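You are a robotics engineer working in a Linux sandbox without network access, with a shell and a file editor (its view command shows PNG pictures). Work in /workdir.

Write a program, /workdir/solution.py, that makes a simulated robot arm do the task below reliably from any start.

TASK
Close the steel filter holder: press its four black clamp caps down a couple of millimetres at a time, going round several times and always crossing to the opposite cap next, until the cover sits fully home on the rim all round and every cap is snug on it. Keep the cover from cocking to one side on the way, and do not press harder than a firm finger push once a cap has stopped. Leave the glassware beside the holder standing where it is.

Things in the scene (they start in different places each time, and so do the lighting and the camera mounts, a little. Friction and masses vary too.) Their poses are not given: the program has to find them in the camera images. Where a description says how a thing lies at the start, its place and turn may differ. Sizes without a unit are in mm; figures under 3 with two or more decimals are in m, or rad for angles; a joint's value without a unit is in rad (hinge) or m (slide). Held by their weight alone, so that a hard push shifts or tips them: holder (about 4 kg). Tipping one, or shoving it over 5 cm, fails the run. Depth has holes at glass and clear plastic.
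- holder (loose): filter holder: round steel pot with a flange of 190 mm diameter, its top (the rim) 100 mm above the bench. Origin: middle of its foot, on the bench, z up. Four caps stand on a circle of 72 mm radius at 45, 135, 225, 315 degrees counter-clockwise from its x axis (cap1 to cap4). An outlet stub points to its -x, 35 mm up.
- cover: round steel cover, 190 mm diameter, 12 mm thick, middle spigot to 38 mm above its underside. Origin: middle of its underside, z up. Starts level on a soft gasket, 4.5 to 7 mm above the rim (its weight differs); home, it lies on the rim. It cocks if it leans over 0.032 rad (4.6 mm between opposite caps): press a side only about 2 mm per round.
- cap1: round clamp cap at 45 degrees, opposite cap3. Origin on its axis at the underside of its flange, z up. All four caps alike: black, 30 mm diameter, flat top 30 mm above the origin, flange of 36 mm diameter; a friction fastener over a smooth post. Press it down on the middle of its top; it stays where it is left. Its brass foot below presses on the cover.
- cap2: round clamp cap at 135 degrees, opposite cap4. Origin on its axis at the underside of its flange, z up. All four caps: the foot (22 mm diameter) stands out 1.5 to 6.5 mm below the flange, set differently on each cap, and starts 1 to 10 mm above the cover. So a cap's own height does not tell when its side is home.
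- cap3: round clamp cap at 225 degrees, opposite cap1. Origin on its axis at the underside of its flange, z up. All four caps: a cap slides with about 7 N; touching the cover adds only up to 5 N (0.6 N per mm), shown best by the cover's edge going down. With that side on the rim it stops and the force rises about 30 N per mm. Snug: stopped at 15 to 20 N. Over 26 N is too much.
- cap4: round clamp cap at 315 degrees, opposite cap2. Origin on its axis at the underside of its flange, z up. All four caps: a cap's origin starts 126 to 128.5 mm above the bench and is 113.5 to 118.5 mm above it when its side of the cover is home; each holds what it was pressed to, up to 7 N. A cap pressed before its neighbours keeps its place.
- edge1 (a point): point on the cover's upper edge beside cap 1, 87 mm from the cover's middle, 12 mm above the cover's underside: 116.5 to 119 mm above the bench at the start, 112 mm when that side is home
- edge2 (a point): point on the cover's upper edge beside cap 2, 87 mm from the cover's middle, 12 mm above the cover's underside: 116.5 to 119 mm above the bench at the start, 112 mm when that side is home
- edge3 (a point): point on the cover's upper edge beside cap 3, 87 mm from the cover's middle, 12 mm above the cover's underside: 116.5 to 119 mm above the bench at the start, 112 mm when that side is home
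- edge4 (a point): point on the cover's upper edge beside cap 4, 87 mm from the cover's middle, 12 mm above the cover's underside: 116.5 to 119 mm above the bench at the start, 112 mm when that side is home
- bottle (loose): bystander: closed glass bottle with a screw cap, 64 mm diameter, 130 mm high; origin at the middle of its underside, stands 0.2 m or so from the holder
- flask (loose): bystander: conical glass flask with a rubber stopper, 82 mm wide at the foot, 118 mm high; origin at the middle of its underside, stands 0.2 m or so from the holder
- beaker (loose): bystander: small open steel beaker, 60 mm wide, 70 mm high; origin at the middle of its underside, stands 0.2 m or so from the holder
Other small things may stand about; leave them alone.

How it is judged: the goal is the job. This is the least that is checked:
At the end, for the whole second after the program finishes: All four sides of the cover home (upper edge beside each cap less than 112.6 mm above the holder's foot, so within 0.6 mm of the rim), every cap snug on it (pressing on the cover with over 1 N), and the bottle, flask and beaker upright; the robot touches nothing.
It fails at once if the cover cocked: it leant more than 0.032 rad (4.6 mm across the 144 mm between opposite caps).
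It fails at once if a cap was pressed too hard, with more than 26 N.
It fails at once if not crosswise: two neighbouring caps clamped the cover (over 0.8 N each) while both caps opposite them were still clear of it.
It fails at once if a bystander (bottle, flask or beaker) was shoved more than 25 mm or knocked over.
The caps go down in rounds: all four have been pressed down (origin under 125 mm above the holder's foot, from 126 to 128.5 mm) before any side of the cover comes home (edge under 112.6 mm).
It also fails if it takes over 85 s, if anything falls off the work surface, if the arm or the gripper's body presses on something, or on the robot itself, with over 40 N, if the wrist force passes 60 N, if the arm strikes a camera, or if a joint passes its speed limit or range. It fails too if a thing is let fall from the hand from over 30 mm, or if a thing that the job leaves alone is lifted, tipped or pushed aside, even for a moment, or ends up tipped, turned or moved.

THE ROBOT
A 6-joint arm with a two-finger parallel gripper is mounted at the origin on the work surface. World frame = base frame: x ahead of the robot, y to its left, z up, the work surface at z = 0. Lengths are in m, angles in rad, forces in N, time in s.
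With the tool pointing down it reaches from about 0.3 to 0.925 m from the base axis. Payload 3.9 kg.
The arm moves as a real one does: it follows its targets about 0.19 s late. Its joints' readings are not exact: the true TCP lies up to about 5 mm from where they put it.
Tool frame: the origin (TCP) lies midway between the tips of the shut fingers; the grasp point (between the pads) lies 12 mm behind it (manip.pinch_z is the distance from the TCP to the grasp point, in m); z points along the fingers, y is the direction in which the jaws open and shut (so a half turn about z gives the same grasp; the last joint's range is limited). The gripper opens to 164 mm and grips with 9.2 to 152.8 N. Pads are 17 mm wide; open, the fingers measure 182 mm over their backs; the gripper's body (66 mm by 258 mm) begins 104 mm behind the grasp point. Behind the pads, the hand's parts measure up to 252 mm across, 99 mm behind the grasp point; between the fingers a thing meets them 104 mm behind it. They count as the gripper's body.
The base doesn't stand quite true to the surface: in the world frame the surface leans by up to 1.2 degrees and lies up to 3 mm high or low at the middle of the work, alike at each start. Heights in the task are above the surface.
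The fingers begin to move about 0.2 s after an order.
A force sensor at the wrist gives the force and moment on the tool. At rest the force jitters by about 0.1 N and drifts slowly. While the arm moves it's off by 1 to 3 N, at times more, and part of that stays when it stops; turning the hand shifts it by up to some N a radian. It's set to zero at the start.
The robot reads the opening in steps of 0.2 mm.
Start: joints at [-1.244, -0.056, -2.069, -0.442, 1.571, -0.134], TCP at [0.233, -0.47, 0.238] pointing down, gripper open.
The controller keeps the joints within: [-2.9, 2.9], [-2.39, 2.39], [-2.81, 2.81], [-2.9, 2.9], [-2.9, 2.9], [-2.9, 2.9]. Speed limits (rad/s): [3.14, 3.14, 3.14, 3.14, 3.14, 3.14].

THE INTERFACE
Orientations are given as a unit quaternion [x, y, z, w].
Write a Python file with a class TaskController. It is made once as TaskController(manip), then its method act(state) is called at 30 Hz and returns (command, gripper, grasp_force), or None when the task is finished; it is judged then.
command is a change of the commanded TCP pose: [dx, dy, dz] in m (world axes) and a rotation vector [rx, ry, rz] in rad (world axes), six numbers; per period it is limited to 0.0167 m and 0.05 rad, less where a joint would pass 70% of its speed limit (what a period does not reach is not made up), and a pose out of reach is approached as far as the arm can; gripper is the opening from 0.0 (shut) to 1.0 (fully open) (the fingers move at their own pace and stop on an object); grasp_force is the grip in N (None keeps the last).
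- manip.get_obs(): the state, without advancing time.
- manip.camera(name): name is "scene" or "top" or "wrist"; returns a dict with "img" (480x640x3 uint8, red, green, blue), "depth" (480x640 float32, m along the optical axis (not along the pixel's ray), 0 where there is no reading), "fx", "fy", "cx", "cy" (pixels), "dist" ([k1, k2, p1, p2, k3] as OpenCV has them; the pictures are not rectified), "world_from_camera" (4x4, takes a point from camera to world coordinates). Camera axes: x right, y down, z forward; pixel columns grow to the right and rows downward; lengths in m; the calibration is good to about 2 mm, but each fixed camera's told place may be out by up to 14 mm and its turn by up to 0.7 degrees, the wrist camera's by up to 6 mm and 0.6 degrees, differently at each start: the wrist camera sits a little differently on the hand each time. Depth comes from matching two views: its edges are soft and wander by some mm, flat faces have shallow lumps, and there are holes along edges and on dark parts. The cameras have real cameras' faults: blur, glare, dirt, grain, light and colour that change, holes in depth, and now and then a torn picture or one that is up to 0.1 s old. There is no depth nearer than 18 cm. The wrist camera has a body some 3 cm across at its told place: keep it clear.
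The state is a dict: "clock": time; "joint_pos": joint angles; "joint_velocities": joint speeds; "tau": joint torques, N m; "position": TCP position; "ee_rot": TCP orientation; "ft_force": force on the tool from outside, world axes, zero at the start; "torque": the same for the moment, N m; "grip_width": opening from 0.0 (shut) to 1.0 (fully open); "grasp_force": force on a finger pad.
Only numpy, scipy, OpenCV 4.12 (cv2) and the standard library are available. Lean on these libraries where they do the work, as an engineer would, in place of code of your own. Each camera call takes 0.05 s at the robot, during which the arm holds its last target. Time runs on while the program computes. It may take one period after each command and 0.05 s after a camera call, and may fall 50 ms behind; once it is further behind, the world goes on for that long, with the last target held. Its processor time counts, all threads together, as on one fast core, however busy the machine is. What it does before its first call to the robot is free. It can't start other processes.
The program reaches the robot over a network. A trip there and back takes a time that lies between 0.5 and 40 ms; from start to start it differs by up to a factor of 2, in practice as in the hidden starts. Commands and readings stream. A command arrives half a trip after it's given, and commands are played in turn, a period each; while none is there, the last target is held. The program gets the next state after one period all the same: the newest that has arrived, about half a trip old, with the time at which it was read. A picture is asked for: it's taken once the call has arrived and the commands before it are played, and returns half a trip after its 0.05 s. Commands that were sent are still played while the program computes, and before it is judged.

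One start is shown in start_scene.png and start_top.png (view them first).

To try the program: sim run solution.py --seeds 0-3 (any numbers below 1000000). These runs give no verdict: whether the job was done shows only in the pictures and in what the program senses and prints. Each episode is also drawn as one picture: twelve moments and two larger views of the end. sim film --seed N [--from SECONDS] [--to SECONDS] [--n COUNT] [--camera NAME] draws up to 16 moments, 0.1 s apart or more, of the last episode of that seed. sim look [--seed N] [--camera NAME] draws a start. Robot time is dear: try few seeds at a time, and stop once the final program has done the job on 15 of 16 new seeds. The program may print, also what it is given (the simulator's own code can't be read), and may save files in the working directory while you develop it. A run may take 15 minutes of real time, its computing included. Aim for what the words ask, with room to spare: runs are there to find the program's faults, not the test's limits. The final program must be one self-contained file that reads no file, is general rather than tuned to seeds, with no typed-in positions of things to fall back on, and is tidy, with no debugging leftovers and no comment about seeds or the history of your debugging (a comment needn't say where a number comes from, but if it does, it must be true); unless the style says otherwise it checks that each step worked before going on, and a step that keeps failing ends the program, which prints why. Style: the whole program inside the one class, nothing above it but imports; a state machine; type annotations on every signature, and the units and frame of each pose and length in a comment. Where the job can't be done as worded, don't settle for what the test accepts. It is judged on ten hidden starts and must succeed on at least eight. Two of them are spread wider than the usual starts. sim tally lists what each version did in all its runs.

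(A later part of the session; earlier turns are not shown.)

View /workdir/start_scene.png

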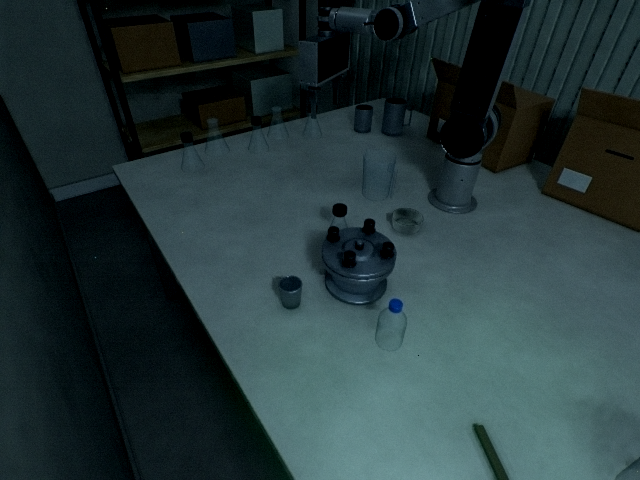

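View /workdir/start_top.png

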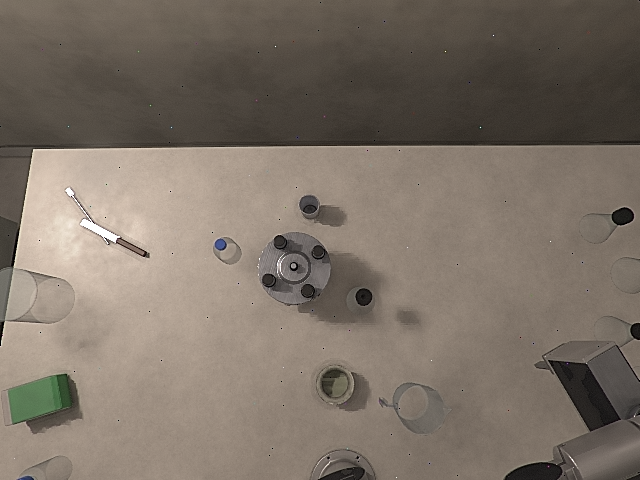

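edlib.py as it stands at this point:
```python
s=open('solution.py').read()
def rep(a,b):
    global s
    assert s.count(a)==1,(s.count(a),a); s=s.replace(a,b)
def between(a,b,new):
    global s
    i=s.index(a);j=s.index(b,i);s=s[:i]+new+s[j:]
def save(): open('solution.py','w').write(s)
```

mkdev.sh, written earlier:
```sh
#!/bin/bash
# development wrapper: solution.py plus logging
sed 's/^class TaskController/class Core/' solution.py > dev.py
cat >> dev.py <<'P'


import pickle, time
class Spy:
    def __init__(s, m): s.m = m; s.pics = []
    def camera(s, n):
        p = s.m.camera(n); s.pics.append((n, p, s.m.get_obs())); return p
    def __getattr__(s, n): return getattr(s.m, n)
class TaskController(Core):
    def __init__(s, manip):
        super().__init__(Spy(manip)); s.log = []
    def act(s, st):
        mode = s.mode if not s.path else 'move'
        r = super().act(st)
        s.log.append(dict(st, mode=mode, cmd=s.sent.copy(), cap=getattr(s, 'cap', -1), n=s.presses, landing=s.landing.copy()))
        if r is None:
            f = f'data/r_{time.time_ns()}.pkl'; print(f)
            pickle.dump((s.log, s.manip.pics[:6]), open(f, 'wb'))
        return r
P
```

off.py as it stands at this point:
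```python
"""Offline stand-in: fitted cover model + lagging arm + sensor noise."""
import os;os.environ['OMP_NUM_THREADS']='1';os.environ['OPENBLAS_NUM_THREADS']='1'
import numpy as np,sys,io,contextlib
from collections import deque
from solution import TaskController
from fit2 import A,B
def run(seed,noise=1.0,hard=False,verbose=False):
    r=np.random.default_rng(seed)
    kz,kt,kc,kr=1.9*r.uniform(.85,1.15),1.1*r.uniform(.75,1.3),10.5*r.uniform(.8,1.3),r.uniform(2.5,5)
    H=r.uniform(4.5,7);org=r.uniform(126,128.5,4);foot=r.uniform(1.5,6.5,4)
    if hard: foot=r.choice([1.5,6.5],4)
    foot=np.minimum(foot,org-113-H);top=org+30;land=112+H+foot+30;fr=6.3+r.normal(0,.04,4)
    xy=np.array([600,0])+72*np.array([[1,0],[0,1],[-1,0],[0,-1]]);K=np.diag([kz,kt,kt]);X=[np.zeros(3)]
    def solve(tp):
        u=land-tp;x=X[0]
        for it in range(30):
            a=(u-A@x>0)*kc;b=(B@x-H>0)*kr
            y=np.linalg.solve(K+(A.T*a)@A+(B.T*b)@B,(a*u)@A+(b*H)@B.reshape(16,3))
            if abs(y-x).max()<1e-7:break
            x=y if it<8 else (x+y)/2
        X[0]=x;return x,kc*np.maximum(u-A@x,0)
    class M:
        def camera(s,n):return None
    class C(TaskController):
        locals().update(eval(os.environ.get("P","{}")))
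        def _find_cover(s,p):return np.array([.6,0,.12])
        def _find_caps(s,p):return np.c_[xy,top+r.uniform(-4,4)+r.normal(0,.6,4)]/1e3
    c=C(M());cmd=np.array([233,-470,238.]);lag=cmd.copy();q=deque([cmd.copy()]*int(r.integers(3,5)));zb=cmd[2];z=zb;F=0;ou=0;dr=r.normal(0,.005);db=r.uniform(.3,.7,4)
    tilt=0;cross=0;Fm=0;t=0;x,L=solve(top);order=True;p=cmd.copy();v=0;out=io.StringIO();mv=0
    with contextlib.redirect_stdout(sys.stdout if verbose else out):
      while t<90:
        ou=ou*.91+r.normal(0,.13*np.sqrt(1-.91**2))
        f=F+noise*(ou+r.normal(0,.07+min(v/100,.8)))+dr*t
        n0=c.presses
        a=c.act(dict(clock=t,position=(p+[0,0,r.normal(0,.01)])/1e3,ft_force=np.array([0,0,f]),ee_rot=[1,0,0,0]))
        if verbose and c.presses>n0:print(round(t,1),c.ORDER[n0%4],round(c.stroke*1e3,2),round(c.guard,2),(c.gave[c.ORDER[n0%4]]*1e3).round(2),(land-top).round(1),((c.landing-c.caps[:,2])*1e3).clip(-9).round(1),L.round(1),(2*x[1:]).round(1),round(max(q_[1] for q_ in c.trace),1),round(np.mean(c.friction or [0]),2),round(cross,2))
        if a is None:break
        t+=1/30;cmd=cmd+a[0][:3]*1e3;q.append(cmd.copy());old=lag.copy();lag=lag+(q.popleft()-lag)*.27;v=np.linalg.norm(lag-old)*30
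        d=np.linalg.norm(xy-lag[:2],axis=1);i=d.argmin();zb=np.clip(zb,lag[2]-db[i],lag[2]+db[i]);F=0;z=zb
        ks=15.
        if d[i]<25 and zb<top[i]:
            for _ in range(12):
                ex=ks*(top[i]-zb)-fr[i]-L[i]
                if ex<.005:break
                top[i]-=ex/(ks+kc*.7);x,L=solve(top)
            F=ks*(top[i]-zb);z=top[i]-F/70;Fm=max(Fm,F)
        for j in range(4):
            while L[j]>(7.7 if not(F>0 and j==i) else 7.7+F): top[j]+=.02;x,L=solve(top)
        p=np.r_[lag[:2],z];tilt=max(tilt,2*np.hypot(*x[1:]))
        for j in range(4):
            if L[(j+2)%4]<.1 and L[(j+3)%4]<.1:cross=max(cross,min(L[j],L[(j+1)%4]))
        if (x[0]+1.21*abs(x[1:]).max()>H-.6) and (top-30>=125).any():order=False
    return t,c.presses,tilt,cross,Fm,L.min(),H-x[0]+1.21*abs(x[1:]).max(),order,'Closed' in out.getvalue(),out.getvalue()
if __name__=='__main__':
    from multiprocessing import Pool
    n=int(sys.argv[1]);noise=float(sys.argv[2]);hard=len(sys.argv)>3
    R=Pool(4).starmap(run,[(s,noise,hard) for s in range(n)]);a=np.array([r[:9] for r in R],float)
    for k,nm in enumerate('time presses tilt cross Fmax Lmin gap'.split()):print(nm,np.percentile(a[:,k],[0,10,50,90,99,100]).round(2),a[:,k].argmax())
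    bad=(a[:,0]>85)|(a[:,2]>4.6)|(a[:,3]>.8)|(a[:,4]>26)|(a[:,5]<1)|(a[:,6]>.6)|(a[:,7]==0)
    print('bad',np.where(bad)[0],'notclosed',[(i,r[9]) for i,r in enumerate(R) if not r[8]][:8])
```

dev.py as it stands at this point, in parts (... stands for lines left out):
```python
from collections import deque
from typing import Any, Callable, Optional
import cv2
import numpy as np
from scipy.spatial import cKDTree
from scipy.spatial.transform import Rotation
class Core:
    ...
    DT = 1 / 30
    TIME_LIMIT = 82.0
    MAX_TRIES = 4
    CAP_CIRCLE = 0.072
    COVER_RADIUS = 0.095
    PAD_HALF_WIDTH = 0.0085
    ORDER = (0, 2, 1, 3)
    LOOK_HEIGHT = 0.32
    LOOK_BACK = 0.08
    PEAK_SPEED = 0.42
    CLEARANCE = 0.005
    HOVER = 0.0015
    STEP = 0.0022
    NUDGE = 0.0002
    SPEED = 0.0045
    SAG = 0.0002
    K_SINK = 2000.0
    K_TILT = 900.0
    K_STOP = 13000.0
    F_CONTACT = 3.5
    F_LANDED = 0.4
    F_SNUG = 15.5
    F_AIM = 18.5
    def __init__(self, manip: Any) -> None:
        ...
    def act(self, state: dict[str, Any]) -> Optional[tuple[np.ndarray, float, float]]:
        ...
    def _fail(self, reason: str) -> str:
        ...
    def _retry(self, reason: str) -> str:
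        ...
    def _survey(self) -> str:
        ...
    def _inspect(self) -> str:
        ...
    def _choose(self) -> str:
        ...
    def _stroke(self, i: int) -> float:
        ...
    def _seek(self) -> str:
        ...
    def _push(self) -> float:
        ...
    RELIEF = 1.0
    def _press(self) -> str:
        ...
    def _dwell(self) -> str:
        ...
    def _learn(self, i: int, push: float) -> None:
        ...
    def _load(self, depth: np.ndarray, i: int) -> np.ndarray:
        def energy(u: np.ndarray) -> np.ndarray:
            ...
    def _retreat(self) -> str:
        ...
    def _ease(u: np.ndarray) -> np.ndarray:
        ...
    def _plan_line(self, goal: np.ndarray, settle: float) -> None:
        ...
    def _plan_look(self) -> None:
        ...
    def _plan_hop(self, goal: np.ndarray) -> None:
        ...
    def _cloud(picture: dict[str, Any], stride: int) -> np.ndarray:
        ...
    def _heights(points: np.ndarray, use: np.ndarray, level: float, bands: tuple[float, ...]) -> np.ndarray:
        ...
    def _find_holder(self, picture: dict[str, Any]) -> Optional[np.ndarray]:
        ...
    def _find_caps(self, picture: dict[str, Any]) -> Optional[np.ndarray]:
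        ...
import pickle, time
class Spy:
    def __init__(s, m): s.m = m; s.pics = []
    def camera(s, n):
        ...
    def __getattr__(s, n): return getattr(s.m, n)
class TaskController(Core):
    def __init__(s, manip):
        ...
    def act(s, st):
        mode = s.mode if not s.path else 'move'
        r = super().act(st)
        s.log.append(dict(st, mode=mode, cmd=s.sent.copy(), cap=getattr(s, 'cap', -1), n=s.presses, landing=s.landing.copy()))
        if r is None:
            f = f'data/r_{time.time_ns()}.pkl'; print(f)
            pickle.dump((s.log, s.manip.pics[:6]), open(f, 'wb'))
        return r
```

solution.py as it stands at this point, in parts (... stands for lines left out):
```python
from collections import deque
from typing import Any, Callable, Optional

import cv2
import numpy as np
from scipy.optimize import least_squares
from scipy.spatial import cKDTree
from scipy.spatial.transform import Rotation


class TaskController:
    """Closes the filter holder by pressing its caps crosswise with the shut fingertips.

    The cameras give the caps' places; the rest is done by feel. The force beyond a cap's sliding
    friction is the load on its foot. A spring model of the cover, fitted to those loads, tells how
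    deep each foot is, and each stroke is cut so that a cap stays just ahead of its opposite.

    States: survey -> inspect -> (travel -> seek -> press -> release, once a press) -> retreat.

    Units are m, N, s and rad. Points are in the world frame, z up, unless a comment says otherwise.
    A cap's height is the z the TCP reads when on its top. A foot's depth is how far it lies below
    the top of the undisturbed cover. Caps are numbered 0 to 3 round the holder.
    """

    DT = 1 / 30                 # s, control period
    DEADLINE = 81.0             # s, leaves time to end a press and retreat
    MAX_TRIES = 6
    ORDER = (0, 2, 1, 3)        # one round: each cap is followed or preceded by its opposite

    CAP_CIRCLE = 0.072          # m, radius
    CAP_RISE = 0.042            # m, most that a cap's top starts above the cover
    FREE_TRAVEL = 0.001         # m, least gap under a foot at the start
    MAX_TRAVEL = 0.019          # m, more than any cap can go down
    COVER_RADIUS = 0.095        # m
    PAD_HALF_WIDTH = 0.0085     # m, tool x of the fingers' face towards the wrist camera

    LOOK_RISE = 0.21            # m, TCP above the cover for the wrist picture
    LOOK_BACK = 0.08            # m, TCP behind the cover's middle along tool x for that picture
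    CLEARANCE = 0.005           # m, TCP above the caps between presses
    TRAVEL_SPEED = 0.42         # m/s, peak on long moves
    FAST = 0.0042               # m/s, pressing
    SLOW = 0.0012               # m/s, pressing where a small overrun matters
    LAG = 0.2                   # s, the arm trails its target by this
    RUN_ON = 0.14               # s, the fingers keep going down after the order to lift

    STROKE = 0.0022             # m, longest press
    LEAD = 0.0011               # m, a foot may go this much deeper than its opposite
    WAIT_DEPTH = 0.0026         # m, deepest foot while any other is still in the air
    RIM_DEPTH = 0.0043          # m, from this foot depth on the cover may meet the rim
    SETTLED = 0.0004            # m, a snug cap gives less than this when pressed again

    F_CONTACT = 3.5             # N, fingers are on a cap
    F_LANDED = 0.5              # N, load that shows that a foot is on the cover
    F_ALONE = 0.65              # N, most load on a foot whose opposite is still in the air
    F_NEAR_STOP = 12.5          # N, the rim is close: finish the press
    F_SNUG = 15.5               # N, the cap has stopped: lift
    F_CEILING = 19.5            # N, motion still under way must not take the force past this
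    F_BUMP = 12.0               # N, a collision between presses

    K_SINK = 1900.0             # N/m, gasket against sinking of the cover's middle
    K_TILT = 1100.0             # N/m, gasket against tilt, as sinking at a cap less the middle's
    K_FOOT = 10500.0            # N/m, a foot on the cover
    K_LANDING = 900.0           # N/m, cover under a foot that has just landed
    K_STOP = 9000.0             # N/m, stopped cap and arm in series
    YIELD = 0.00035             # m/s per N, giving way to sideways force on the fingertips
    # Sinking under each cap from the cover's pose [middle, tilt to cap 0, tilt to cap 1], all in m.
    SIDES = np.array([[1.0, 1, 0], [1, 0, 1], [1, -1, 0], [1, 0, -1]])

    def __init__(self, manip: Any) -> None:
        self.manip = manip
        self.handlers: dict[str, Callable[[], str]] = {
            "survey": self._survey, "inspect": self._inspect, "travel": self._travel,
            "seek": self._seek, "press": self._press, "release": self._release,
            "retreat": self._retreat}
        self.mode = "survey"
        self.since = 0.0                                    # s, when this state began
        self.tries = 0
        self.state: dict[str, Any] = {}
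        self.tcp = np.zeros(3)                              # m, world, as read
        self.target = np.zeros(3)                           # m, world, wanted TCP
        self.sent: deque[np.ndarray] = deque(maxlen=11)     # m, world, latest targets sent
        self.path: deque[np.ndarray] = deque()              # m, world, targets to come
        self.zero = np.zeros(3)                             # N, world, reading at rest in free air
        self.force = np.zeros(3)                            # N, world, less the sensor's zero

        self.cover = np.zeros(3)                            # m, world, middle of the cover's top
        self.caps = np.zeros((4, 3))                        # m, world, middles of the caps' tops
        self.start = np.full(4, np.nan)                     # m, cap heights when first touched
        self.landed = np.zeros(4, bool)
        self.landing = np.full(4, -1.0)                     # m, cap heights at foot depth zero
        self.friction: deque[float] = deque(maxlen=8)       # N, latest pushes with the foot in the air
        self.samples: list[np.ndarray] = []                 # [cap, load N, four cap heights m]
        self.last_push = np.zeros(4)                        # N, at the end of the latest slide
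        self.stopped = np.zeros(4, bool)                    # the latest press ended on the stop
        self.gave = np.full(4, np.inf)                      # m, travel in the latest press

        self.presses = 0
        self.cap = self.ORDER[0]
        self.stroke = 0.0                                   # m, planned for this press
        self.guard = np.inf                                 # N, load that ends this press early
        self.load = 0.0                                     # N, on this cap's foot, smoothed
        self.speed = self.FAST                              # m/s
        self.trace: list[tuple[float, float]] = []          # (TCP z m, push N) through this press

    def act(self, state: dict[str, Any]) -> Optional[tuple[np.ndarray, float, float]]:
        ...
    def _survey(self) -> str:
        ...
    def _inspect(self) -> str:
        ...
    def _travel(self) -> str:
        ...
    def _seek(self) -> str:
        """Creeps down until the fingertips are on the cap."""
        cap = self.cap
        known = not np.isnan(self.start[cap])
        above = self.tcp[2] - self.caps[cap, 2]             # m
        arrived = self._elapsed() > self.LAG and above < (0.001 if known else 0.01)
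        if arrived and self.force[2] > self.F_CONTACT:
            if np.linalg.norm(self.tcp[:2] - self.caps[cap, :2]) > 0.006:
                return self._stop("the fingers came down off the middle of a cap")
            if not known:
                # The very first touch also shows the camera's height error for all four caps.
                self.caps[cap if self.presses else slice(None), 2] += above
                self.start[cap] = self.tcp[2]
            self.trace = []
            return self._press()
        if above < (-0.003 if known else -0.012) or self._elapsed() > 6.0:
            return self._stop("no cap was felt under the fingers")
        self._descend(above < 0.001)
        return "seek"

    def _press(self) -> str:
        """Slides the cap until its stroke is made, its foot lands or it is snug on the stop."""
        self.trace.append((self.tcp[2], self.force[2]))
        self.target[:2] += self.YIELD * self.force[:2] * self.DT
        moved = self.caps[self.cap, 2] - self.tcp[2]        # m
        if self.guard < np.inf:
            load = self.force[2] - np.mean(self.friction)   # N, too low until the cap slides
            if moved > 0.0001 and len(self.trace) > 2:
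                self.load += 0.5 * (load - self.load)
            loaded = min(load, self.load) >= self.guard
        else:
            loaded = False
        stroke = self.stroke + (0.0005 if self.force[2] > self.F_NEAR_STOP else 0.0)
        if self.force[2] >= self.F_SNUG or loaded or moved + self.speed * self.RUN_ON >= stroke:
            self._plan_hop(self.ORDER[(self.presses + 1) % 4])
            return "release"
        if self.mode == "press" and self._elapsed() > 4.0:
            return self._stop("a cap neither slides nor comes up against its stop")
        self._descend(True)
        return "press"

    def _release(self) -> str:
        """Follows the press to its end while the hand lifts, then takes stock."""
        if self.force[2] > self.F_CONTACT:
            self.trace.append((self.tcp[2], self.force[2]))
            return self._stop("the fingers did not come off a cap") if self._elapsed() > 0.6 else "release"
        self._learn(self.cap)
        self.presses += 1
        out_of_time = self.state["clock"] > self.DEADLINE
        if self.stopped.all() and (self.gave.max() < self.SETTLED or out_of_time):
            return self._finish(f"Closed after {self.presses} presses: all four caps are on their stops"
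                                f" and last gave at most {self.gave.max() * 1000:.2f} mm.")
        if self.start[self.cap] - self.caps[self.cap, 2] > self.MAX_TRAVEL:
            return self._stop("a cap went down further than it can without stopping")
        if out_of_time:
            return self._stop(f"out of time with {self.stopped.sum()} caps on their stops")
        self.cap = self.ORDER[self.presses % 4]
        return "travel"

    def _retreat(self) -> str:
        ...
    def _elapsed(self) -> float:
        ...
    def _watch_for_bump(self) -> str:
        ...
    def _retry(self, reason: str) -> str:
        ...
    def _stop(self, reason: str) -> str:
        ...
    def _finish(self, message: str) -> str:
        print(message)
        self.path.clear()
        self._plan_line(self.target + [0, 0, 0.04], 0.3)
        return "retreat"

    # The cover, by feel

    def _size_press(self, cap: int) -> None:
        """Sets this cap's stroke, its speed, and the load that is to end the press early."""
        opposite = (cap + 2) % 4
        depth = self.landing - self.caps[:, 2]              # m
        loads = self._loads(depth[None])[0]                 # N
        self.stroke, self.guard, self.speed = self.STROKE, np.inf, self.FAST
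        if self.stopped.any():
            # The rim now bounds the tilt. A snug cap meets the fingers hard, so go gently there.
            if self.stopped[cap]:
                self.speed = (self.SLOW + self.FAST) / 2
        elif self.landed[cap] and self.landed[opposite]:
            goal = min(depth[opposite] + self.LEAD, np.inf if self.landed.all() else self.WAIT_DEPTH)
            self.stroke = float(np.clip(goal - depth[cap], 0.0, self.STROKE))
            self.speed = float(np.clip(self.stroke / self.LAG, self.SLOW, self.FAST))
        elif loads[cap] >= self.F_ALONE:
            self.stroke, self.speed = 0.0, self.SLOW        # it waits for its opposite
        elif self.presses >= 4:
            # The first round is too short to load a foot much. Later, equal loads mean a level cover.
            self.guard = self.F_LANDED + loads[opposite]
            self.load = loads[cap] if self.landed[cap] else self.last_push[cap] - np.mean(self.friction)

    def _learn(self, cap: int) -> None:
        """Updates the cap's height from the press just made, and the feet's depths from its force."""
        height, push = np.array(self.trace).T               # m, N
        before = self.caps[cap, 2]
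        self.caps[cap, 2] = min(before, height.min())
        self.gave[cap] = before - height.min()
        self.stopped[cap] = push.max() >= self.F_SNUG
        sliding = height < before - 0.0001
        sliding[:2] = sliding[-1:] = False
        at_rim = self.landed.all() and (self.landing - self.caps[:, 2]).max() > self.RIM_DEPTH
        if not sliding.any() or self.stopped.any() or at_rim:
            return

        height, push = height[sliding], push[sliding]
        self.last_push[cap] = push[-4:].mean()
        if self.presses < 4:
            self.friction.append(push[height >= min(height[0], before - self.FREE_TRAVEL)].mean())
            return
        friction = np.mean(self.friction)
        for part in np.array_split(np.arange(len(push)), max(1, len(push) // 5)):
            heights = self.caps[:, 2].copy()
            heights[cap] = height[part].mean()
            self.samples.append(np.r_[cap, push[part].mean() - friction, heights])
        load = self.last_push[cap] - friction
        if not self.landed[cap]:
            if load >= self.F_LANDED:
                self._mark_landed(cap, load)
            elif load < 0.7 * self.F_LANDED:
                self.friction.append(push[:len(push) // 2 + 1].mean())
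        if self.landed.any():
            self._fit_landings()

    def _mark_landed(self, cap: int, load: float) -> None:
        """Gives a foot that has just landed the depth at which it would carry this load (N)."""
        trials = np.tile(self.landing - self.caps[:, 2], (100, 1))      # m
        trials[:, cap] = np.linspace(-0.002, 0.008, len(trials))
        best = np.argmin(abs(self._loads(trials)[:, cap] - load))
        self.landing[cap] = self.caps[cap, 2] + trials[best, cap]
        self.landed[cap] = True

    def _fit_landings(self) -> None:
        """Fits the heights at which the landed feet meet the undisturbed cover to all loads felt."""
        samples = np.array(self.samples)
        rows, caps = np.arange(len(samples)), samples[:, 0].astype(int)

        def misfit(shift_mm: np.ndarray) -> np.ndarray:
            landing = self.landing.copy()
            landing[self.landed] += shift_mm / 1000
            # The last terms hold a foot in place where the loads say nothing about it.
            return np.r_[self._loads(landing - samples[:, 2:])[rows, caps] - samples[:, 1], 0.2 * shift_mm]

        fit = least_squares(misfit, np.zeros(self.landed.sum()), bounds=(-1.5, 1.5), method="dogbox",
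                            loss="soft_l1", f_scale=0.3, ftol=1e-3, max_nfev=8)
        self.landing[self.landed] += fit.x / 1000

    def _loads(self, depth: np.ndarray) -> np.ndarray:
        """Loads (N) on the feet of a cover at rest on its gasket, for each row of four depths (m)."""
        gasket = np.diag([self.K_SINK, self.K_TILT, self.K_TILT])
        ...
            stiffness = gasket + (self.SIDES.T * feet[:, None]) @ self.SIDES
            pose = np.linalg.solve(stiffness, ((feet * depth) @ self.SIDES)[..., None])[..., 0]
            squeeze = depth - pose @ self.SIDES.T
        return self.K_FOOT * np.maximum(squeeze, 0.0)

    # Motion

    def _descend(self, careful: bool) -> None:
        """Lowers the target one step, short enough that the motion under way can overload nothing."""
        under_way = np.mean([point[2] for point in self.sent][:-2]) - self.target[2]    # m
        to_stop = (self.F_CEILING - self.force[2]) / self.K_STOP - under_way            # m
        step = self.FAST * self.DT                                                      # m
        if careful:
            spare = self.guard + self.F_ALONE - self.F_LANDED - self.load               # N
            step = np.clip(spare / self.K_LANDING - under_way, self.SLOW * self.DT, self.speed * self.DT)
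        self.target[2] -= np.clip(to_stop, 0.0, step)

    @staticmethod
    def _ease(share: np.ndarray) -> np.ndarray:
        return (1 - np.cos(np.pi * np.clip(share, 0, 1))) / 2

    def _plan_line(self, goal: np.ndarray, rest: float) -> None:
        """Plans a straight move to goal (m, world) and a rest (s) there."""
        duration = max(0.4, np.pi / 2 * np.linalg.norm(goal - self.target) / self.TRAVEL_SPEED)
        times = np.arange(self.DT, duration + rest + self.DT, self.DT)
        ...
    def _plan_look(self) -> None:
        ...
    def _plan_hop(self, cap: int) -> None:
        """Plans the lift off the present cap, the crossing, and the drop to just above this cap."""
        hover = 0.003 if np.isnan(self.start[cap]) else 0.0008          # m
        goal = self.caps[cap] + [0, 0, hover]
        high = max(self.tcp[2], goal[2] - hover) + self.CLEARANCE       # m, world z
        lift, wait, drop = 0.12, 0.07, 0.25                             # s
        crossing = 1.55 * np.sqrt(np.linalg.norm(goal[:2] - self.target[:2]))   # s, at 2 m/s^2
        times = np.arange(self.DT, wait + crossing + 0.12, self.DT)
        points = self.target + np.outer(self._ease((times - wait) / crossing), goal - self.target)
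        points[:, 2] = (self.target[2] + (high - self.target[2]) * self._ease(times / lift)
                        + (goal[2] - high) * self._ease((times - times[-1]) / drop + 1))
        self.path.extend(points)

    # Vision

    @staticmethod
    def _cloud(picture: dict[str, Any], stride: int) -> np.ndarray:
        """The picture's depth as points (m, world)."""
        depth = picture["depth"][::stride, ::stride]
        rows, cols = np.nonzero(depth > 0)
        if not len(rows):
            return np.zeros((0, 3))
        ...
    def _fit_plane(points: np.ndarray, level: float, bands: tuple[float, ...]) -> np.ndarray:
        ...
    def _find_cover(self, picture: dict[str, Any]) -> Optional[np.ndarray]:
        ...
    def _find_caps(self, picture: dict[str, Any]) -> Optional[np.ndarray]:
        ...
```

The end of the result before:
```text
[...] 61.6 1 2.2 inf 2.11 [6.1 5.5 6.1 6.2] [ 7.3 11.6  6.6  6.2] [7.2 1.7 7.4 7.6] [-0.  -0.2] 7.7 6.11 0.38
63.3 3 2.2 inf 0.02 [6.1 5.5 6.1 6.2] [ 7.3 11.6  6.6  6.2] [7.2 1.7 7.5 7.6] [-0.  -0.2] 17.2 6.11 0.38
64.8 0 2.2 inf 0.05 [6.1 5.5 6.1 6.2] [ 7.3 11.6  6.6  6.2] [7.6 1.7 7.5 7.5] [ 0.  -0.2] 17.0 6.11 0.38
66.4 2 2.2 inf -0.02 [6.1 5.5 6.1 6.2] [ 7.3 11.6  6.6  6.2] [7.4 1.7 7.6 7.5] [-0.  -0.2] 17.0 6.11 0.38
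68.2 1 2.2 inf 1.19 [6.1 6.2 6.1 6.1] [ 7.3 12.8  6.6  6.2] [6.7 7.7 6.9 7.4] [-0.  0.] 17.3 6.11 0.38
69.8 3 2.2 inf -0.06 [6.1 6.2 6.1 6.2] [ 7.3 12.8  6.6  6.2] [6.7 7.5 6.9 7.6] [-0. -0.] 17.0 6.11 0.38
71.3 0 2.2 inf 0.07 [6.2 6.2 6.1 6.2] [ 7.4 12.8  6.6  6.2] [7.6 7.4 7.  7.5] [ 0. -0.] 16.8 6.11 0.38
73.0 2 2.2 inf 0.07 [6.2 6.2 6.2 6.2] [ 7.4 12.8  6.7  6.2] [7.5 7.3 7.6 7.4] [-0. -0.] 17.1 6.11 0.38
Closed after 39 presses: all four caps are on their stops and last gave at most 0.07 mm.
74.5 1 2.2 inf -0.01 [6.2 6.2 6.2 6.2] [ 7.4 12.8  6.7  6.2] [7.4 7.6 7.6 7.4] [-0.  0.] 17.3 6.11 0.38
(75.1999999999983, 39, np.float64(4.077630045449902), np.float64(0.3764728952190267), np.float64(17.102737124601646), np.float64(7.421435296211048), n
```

```bash
cd /workdir; cp solution.py old_lsq.py; cat > ed.py <<'E'
from edlib import *
rep('from scipy.optimize import least_squares\n','')
between("    The cameras give","    States:",'''    The cameras give the caps' places; the rest is done by feel. The force beyond a cap's sliding
    friction is the load on its foot. A particle filter over a spring model of the cover turns those
    loads into how deep each foot is. Each stroke is cut so that the cover leans only a little even
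    by the pessimistic guesses, and goes further only while the foot feels no load to speak of.

''')
rep('''    FREE_TRAVEL = 0.001         # m, least gap under a foot at the start
''','''    GAPS = (0.0007, 0.0105)     # m, range of the gap under a foot at the start, with margin
''')
rep('''    RUN_ON = 0.14               # s, the fingers keep going down after the order to lift
''','''    RUN_ON = 0.7                # share of the motion under way that is still made after a lift order
''')
rep('''    LEAD = 0.0011               # m, a foot may go this much deeper than its opposite
''','''    LEAD = 0.0014               # m, a cap may take its side this far below the opposite side
''')
rep('''    F_LANDED = 0.5              # N, load that shows that a foot is on the cover
    F_ALONE = 0.65              # N, most load on a foot whose opposite is still in the air
''','''    F_LANDED = 0.45             # N, load beyond the opposite foot's that shows a foot to be leading
    F_OVERRUN = 0.15            # N, load that the motion under way may add to that
    F_NOISE = 0.17              # N, of a push averaged over half a stroke
''')
between('    # Sinking under each cap','\n    def __init__','''    GUESSES = 8000              # particles
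''')
between('        self.landed = np.zeros','        self.stopped =','''        self.random = np.random.default_rng(0)
        # One column for each guess.
        self.gaps = self.random.uniform(*self.GAPS, (4, self.GUESSES))  # m, under the feet at the start
        self.friction = np.zeros(self.GUESSES)              # N, push that slides a cap with no load
''')
rep('''        self.start = np.full(4, np.nan)                     # m, cap heights when first touched
''','''        self.touched = np.zeros(4, bool)
        self.travel = np.zeros(4)                           # m, each cap's way down so far
''')
between('        self.stroke = 0.0 ','        self.trace:','''        self.stroke = 0.0                                   # m, most that this press may go
        self.sure = 0.0                                     # m, part of it that is safe at any load
        self.guard = 0.0                                    # N, push that ends the rest of it
        self.push = 0.0                                     # N, smoothed push while sliding
''')
rep('known = not np.isnan(self.start[cap])','known = self.touched[cap]')
rep('self.start[cap] = self.tcp[2]','self.touched[cap] = True')
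rep('0.003 if np.isnan(self.start[cap]) else 0.0008 ','0.0008 if self.touched[cap] else 0.003         ')
rep('self.start[self.cap] - self.caps[self.cap, 2] > self.MAX','self.travel[self.cap] > self.MAX')
rep('self._descend(above < 0.001)','self._descend(self._leeway(-above) if above < 0.001 else np.inf)')
between('        if self.guard < np.inf:','            self._plan_hop(','''        if moved > 0.0001 and len(self.trace) > 2:
            self.push += 0.5 * (self.force[2] - self.push)
        reach = moved + self.RUN_ON * self._under_way()     # m, if the lift is ordered now
        if self.force[2] > self.F_NEAR_STOP:
            reach -= 0.0005
        leading = reach >= self.sure and min(self.force[2], self.push) >= self.guard
        if self.force[2] >= self.F_SNUG or leading or reach >= self.stroke:
''')
rep('self._descend(True)','self._descend(self._leeway(moved))')
between('    def _size_press','    # Motion','''    def _size_press(self, cap: int) -> None:
        """Sets how far this cap may go, and the push at which it must end early."""
        self.stroke = self.sure = self.STROKE
        self.guard, self.push = np.inf, 0.0
        if not self.touched[cap] or self.stopped.any():
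            return      # a first stroke cannot load a foot much, and at the end the rim bounds the tilt

        strokes = np.linspace(0.0, self.STROKE, 12)                     # m
        depth = self.travel[:, None] - self.gaps[:, :500]               # m, [cap, guess]
        trials = np.repeat(depth[:, None], len(strokes), axis=1)        # m, [cap, stroke, guess]
        trials[cap] += strokes[:, None]
        sides, loads = self._rest(trials)
        opposite = (cap + 2) % 4
        lead = np.quantile(sides[cap] - sides[opposite], 0.95, axis=1)  # m
        self.sure = strokes[lead <= self.LEAD].max(initial=0.0)
        # Equal loads on opposite feet mean a level cover.
        friction = self.friction.mean()
        self.guard = friction + np.quantile(loads[opposite, 0], 0.1) + self.F_LANDED
        least, self.push = friction + np.quantile(loads[cap, 0], [0.1, 0.9])
        if least >= self.guard:
            self.stroke = self.sure
        likely = np.median(depth, axis=1)                               # m
        if likely.min() < 0:
            self.stroke = float(np.clip(self.WAIT_DEPTH - likely[cap], 0.0, self.stroke))

    def _learn(self, cap: int) -> None:
        """Updates the cap's height from the press just made, and the guesses from its force."""
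        height, push = np.array(self.trace).T               # m, N
        moved = self.caps[cap, 2] - height                  # m
        sliding = moved > 0.0001
        sliding[:2] = sliding[-1:] = False
        parts = np.array_split(np.flatnonzero(sliding), 1 + (sliding.sum() >= 8))
        travel = np.tile(self.travel[:, None], len(parts))  # m, [cap, part]

        self.gave[cap] = max(moved.max(), 0.0)
        self.caps[cap, 2] -= self.gave[cap]
        self.travel[cap] += self.gave[cap]
        self.stopped[cap] = push.max() >= self.F_SNUG
        deepest = (self.travel - np.median(self.gaps, axis=1)).max()
        if sliding.any() and not self.stopped.any() and deepest < self.RIM_DEPTH:
            travel[cap] += [moved[part].mean() for part in parts]
            self._weigh(cap, travel, np.array([push[part].mean() for part in parts]))

    def _weigh(self, cap: int, travel: np.ndarray, push: np.ndarray) -> None:
        """Redraws the guesses by how well they explain the pushes (N) felt at these travels (m)."""
        if not self.friction.any():
            self.friction = self.random.normal(push[0], 2 * self.F_NOISE, self.GUESSES)
        load = self._rest(travel[:, :, None] - self.gaps[:, None])[1][cap]      # N, [part, guess]
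        noise = self.F_NOISE + 0.08 * load                  # N, the model is rougher under load
        misfit = (push[:, None] - self.friction - load) / noise
        weight = student_t.pdf(misfit, 6).prod(axis=0) / noise.prod(axis=0)
        drawn = self.random.choice(self.GUESSES, self.GUESSES, p=weight / weight.sum())
        self.gaps = self.gaps[:, drawn] + self.random.normal(0, 0.00006, self.gaps.shape)
        self.friction = self.friction[drawn] + self.random.normal(0, 0.02, self.GUESSES)

    def _rest(self, depth: np.ndarray) -> tuple[np.ndarray, np.ndarray]:
        """The cover at rest under feet at these depths (m, caps along the first axis).

        Gives how far it has sunk under each foot (m) and each foot's load (N). Every pass balances
        the gasket against the feet that touched in the pass before.
        """
        sides = np.zeros_like(depth)
        for _ in range(5):
            feet = self.K_FOOT * (depth > sides)            # N/m
            pull = feet * depth                             # N
            skew, moment = feet[:2] - feet[2:], pull[:2] - pull[2:]
            rocking = self.K_TILT + feet[:2] + feet[2:]
            middle = ((pull.sum(axis=0) - (skew * moment / rocking).sum(axis=0))
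                      / (self.K_SINK + feet.sum(axis=0) - (skew * skew / rocking).sum(axis=0)))
            tilt = (moment - skew * middle) / rocking
            sides = middle + np.concatenate([tilt, -tilt])
        return sides, self.K_FOOT * np.maximum(depth - sides, 0.0)

''')
rep('from scipy.spatial.transform import Rotation\n','from scipy.spatial.transform import Rotation\n')
rep('weight = student_t.pdf(misfit, 6).prod(axis=0) / noise.prod(axis=0)','weight = ((1 + misfit ** 2 / 6) ** -3.5 / noise).prod(axis=0)           # Student\'s t')
between('    def _descend','    @staticmethod\n    def _ease','''    def _under_way(self) -> float:
        """Downward motion (m) that has been ordered but not yet made."""
        return float(np.mean([point[2] for point in self.sent][:-2]) - self.target[2])

    def _leeway(self, moved: float) -> float:
        """Motion (m) that may be under way once the cap has moved this far (m) in this press."""
        if self.stopped[self.cap]:
            return 0.6 * self.FAST * self.LAG               # a snug cap meets the fingers hard
        by_feel = (self.guard + self.F_OVERRUN - self.push) / self.K_LANDING
        return min((self.stroke - moved) / self.RUN_ON, max((self.sure - moved) / self.RUN_ON, by_feel))

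    def _descend(self, leeway: float) -> None:
        """Lowers the target a step, within the leeway (m) and so that a sudden stop does no harm."""
        under_way = self._under_way()
        step = np.clip(leeway - under_way, self.SLOW * self.DT, self.FAST * self.DT)
        to_stop = (self.F_CEILING - self.force[2]) / self.K_STOP - under_way    # m
        self.target[2] -= np.clip(to_stop, 0.0, step)

''')
save()
E
python3 ed.py; sed -i 's/((c.landing-c.caps\[:,2\])\*1e3).clip(-9).round(1)/((c.travel-np.median(c.gaps,1))*1e3).round(1),(c.gaps.std(1)*1e3).round(1),round(c.sure*1e3,1)/; s/np.mean(c.friction or \[0\])/c.friction.mean()/' off.py; sed -i 's/, landing=s.landing.copy()/, depth=s.travel-np.median(s.gaps[:,:200],1), plan=(s.stroke,s.sure,s.guard)/' mkdev.sh
time python3 off.py 400 1;  python3 off.py 200 1.3 hard;  python3 off.py 200 2;python3 -c "
import off,numpy as np
np.set_printoptions(linewidth=170,suppress=True)
print(off.run(309,verbose=True))"
```

```text
time [56.77 63.29 69.47 75.7  82.6  83.03] 143
presses [27. 31. 35. 39. 46. 47.] 44
tilt [1.04 1.52 1.92 2.72 3.96 4.83] 393
cross [0.   0.   0.25 0.59 0.78 0.94] 126
Fmax [ 9.7  16.65 17.2  17.73 18.26 18.54] 14
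Lmin [0.   7.11 7.31 7.43 7.49 7.55] 385
gap [-0.49 -0.39 -0.3  -0.23 -0.2   2.91] 203
bad [109 125 126 147 179 203 393] notclosed [(44, 'Gave up: out of time with 2 caps on their stops.\n'), (109, 'Gave up: out of time with 0 caps on their stops.\n'), (143, 'Gave up: out of time with 2 caps on their stops.\n'), (203, 'Gave up: out of time with 0 caps on their stops.\n')]
time [53.87 62.23 71.23 78.   82.9  83.27] 62
presses [25. 31. 36. 40. 44. 45.] 181
tilt [0.85 1.6  2.05 2.94 3.64 5.88] 51
cross [0.   0.   0.2  0.7  0.86 0.95] 28
Fmax [12.26 16.65 17.28 17.77 18.17 18.37] 146
Lmin [0.53 7.16 7.32 7.42 7.47 7.51] 73
gap [-0.49 -0.39 -0.3  -0.24 -0.21 -0.01] 171
bad [ 28  36  37  47  51 107 150 171 174] notclosed [(171, 'Gave up: out of time with 0 caps on their stops.\n')]
time [55.47 64.7  71.57 79.71 83.   83.33] 178
presses [27.   32.   36.   41.   46.01 48.  ] 136
tilt [1.26 1.59 2.26 3.59 4.88 5.48] 51
cross [0.   0.   0.21 0.68 4.39 7.7 ] 127
Fmax [ 8.85 16.67 17.42 17.98 18.7  19.07] 174
Lmin [0.   7.11 7.31 7.42 7.49 7.52] 126
gap [-0.48 -0.39 -0.29 -0.23  2.09  4.29] 136
bad [ 26  32  42  51  57  66  78  96 101 102 127 132 136 147 154 157 161 170 199] notclosed [(32, 'Gave up: out of time with 0 caps on their stops.\n'), (66, 'Gave up: out of time with 0 caps on their stops.\n'), (75, 'Gave up: out of time with 1 caps on their stops.\n'), (132, 'Gave up: out of time with 0 caps on their stops.\n'), (136, 'Gave up: out of time with 0 caps on their stops.\n'), (161, 'Gave up: out of time with 0 caps on their stops.\n')]
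6.0 0 2.2 inf 2.1 [-5.9 -7.2 -4.5 -5.2] [-3.9 -5.7 -5.6 -5.7] [2.7 2.8 2.8 2.8] 2.2 [0. 0. 0. 0.] [0. 0.] 6.5 6.27 0
8.5 2 2.2 inf 2.03 [-5.9 -7.2 -2.5 -5.2] [-3.9 -5.6 -3.8 -5.6] [2.7 2.9 2.7 2.9] 2.2 [0. 0. 0. 0.] [0. 0.] 6.9 6.3 0
11.0 1 2.2 inf 2.15 [-5.9 -5.1 -2.5 -5.2] [-3.8 -3.9 -3.8 -5.6] [2.7 2.6 2.7 2.9] 2.2 [0. 0. 0. 0.] [0. 0.] 6.5 6.29 0
13.5 3 2.2 inf 2.05 [-5.9 -5.1 -2.5 -3.2] [-3.8 -3.8 -3.9 -3.8] [2.7 2.7 2.6 2.7] 2.2 [0. 0. 0. 0.] [0. 0.] 6.7 6.32 0
15.5 0 2.2 6.77 2.16 [-3.7 -5.1 -2.5 -3.2] [-2.6 -3.8 -3.9 -3.9] [2.1 2.7 2.6 2.7] 0.8 [0. 0. 0. 0.] [0. 0.] 6.6 6.34 0
17.2 2 2.2 6.79 1.2 [-3.7 -5.1 -1.3 -3.2] [-2.5 -3.7 -1.6 -3.8] [1.9 2.7 2.7 2.7] 0.8 [0. 0. 0. 0.] [0. 0.] 6.9 6.38 0
19.1 1 2.2 6.83 2.11 [-3.7 -3.  -1.3 -3.2] [-2.4 -3.1 -1.6 -4.1] [1.9 2.1 2.7 2.7] 0.8 [0. 0. 0. 0.] [0. 0.] 6.6 6.38 0
21.1 3 2.2 6.83 2.09 [-3.7 -3.  -1.3 -1. ] [-2.4 -2.7 -1.1 -3. ] [1.9 2.1 2.7 2.1] 1.2 [0. 0. 0. 0.] [0. 0.] 6.6 6.35 0
23.1 0 2.2 6.8 1.99 [-1.7 -3.  -1.3 -1. ] [ 0.5 -3.1 -1.2 -3.3] [1.6 2.  2.8 2.1] 1.0 [0. 0. 0. 0.] [0. 0.] 6.9 6.38 0
25.5 2 2.2 6.83 1.98 [-1.7 -3.   0.7 -1. ] [ 0.2 -3.2 -1.3 -4.2] [1.7 2.2 2.1 1.8] 0.0 [0.  0.  0.4 0. ] [-0.9  0. ] 7.1 6.41 0
27.5 1 2.2 6.86 2.09 [-1.7 -0.9  0.7 -1. ] [ 0.1 -2.  -1.2 -4.3] [1.8 1.5 2.1 1.8] 0.8 [0.  0.  0.4 0. ] [-0.9  0. ] 6.7 6.4 0
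29.4 3 2.2 6.85 2.13 [-1.7 -0.9  0.7  1.1] [-0.5 -2.  -1.2 -2.2] [1.7 1.5 2.  1.7] 2.0 [0.  0.  0.2 0.5] [-0.5 -1.2] 7.1 6.43 0.27
31.8 0 2.2 6.88 1.93 [ 0.2 -0.9  0.7  1.1] [-0.3 -1.9 -1.1 -1.8] [0.9 1.4 1.9 1.6] 0.0 [0.  0.  0.2 0.5] [-0.5 -1.2] 7.0 6.47 0.27
33.5 2 2.2 6.92 0.32 [ 0.2 -0.9  1.   1.1] [-0.6 -2.3  0.8 -2.6] [1.  1.5 1.3 1.7] 0.0 [0.2 0.  0.5 0.4] [-0.8 -0.9] 7.4 6.47 0.36
35.3 1 2.2 6.92 1.65 [0.2 0.7 1.  1.1] [ 0.2  1.2  0.4 -2.6] [0.7 1.  1.5 1. ] 1.2 [0.  0.6 0.1 0.8] [-0.3 -0.3] 7.2 6.5 0.36
37.2 3 2.2 6.95 1.82 [0.2 0.7 1.  2.9] [ 0.6  1.  -0.6  2.7] [0.8 1.3 1.1 0.2] 2.0 [0.  1.  0.  1.9] [ 0.  -2.1] 8.6 6.48 0.36
39.0 0 1.99 6.93 1.9 [2.1 0.7 1.  2.9] [ 1.3 -0.3 -0.7  2.6] [1.  1.3 1.6 0.3] 1.2 [0.3 0.9 0.  1.8] [ 0.8 -2.1] 6.8 6.47 0.36
40.6 2 2.2 6.92 0.78 [2.1 0.7 1.8 2.9] [ 0.4 -1.5  1.9  2.6] [0.9 1.  0.3 0.2] 0.6 [1.3 0.  1.1 0.8] [ 0.3 -1.9] 7.9 6.48 0.36
42.4 1 2.2 7.8 2.09 [2.1 2.8 1.8 2.9] [2.9 3.1 1.4 2.8] [0.2 0.2 0.2 0.2] 2.2 [0.  2.3 0.  2.3] [ 0. -0.] 8.6 6.49 0.36
44.2 3 2.2 9.41 1.29 [2.1 2.8 1.8 4.1] [2.9 3.1 1.4 4.1] [0.2 0.2 0.2 0.2] 1.4 [0.  2.6 0.  3.1] [ 0.  -1.3] 10.0 6.49 0.36
46.0 0 2.2 6.94 1.39 [3.5 2.8 1.8 4.1] [4.2 3.1 1.4 4.1] [0.2 0.2 0.3 0.2] 0.8 [0.2 2.5 0.  3. ] [ 0.5 -1.3] 7.2 6.49 0.36
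47.9 2 2.2 7.55 2.0 [3.5 2.8 3.8 4.1] [4.2 3.1 3.4 4.1] [0.2 0.2 0.2 0.2] 2.2 [2.5 0.1 2.6 0.7] [-0.2 -1.3] 9.1 6.52 0.36
49.6 1 2.2 7.4 1.62 [3.5 4.4 3.8 4.1] [4.2 4.7 3.4 4.1] [0.2 0.2 0.2 0.2] 1.8 [0.  3.6 0.  3.5] [0.  0.3] 10.4 6.52 0.36
51.5 3 2.2 10.73 1.56 [3.5 4.4 3.8 5.7] [4.2 4.7 3.4 5.6] [0.2 0.2 0.2 0.2] 1.6 [0.  3.7 0.  6.5] [-0. -1.] 13.1 6.52 0.36
53.0 0 2.2 6.97 0.96 [4.5 4.4 3.8 5.7] [5.2 4.7 3.4 5.6] [0.2 0.2 0.2 0.2] 1.0 [0.  3.7 0.  6.5] [-0. -1.] 7.3 6.52 0.36
54.9 2 2.2 7.12 1.95 [4.5 4.4 5.6 5.7] [5.2 4.7 5.3 5.6] [0.2 0.2 0.2 0.2] 2.2 [1.3 0.9 6.2 6. ] [-0.8 -0.9] 13.0 6.52 0.36
56.8 1 2.2 8.67 1.78 [4.5 5.8 5.6 5.7] [5.2 6.5 5.3 5.6] [0.2 0.2 0.2 0.2] 1.8 [0.  7.6 4.3 5.9] [-0.2  0.1] 17.0 6.52 0.36
58.5 3 2.2 inf 0.45 [4.5 5.8 5.6 5.8] [5.2 6.5 5.3 6.1] [0.2 0.2 0.2 0.2] 2.2 [0.  7.5 4.  7.6] [-0.2 -0. ] 16.5 6.52 0.36
60.4 0 2.2 inf 1.91 [6.  5.8 5.6 5.8] [7.1 6.5 5.3 6.1] [0.2 0.2 0.2 0.2] 2.2 [7.6 6.3 4.7 6.4] [ 0.1 -0. ] 17.0 6.52 0.36
62.1 2 2.2 inf 0.62 [5.9 5.8 5.9 5.8] [7.1 6.5 6.  6.1] [0.2 0.2 0.2 0.2] 2.2 [7.4 5.9 7.5 6. ] [-0. -0.] 17.1 6.52 0.36
63.9 1 2.2 inf 0.18 [5.9 6.  5.9 5.8] [7.1 6.7 6.  6.1] [0.2 0.2 0.2 0.2] 2.2 [7.2 7.6 7.3 6.2] [-0.   0.1] 17.3 6.52 0.36
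65.8 3 2.2 inf 0.21 [5.9 6.  5.9 6. ] [7.1 6.7 6.  6.3] [0.2 0.2 0.2 0.2] 2.2 [7.  7.4 7.1 7.6] [-0. -0.] 17.2 6.52 0.36
67.6 0 2.2 inf 0.05 [6.  6.  5.9 6. ] [7.1 6.7 6.  6.3] [0.2 0.2 0.2 0.2] 2.2 [7.6 7.3 7.2 7.5] [ 0. -0.] 17.3 6.52 0.36
Closed after 34 presses: all four caps are on their stops and last gave at most 0.21 mm.
69.3 2 2.2 inf 0.02 [6. 6. 6. 6.] [7.1 6.7 6.  6.3] [0.2 0.2 0.2 0.2] 2.2 [7.5 7.2 7.6 7.5] [-0. -0.] 17.0 6.52 0.36
(69.9999999999986, 34, np.float64(2.1986147694966065), np.float64(0.3577328036036592), np.float64(16.664118143408473), np.float64(7.24261325354598), np.float64(-0.3081517700124527), True, False, '')

real	1m1.377s
user	3m42.386s
sys	0m13.250s
```

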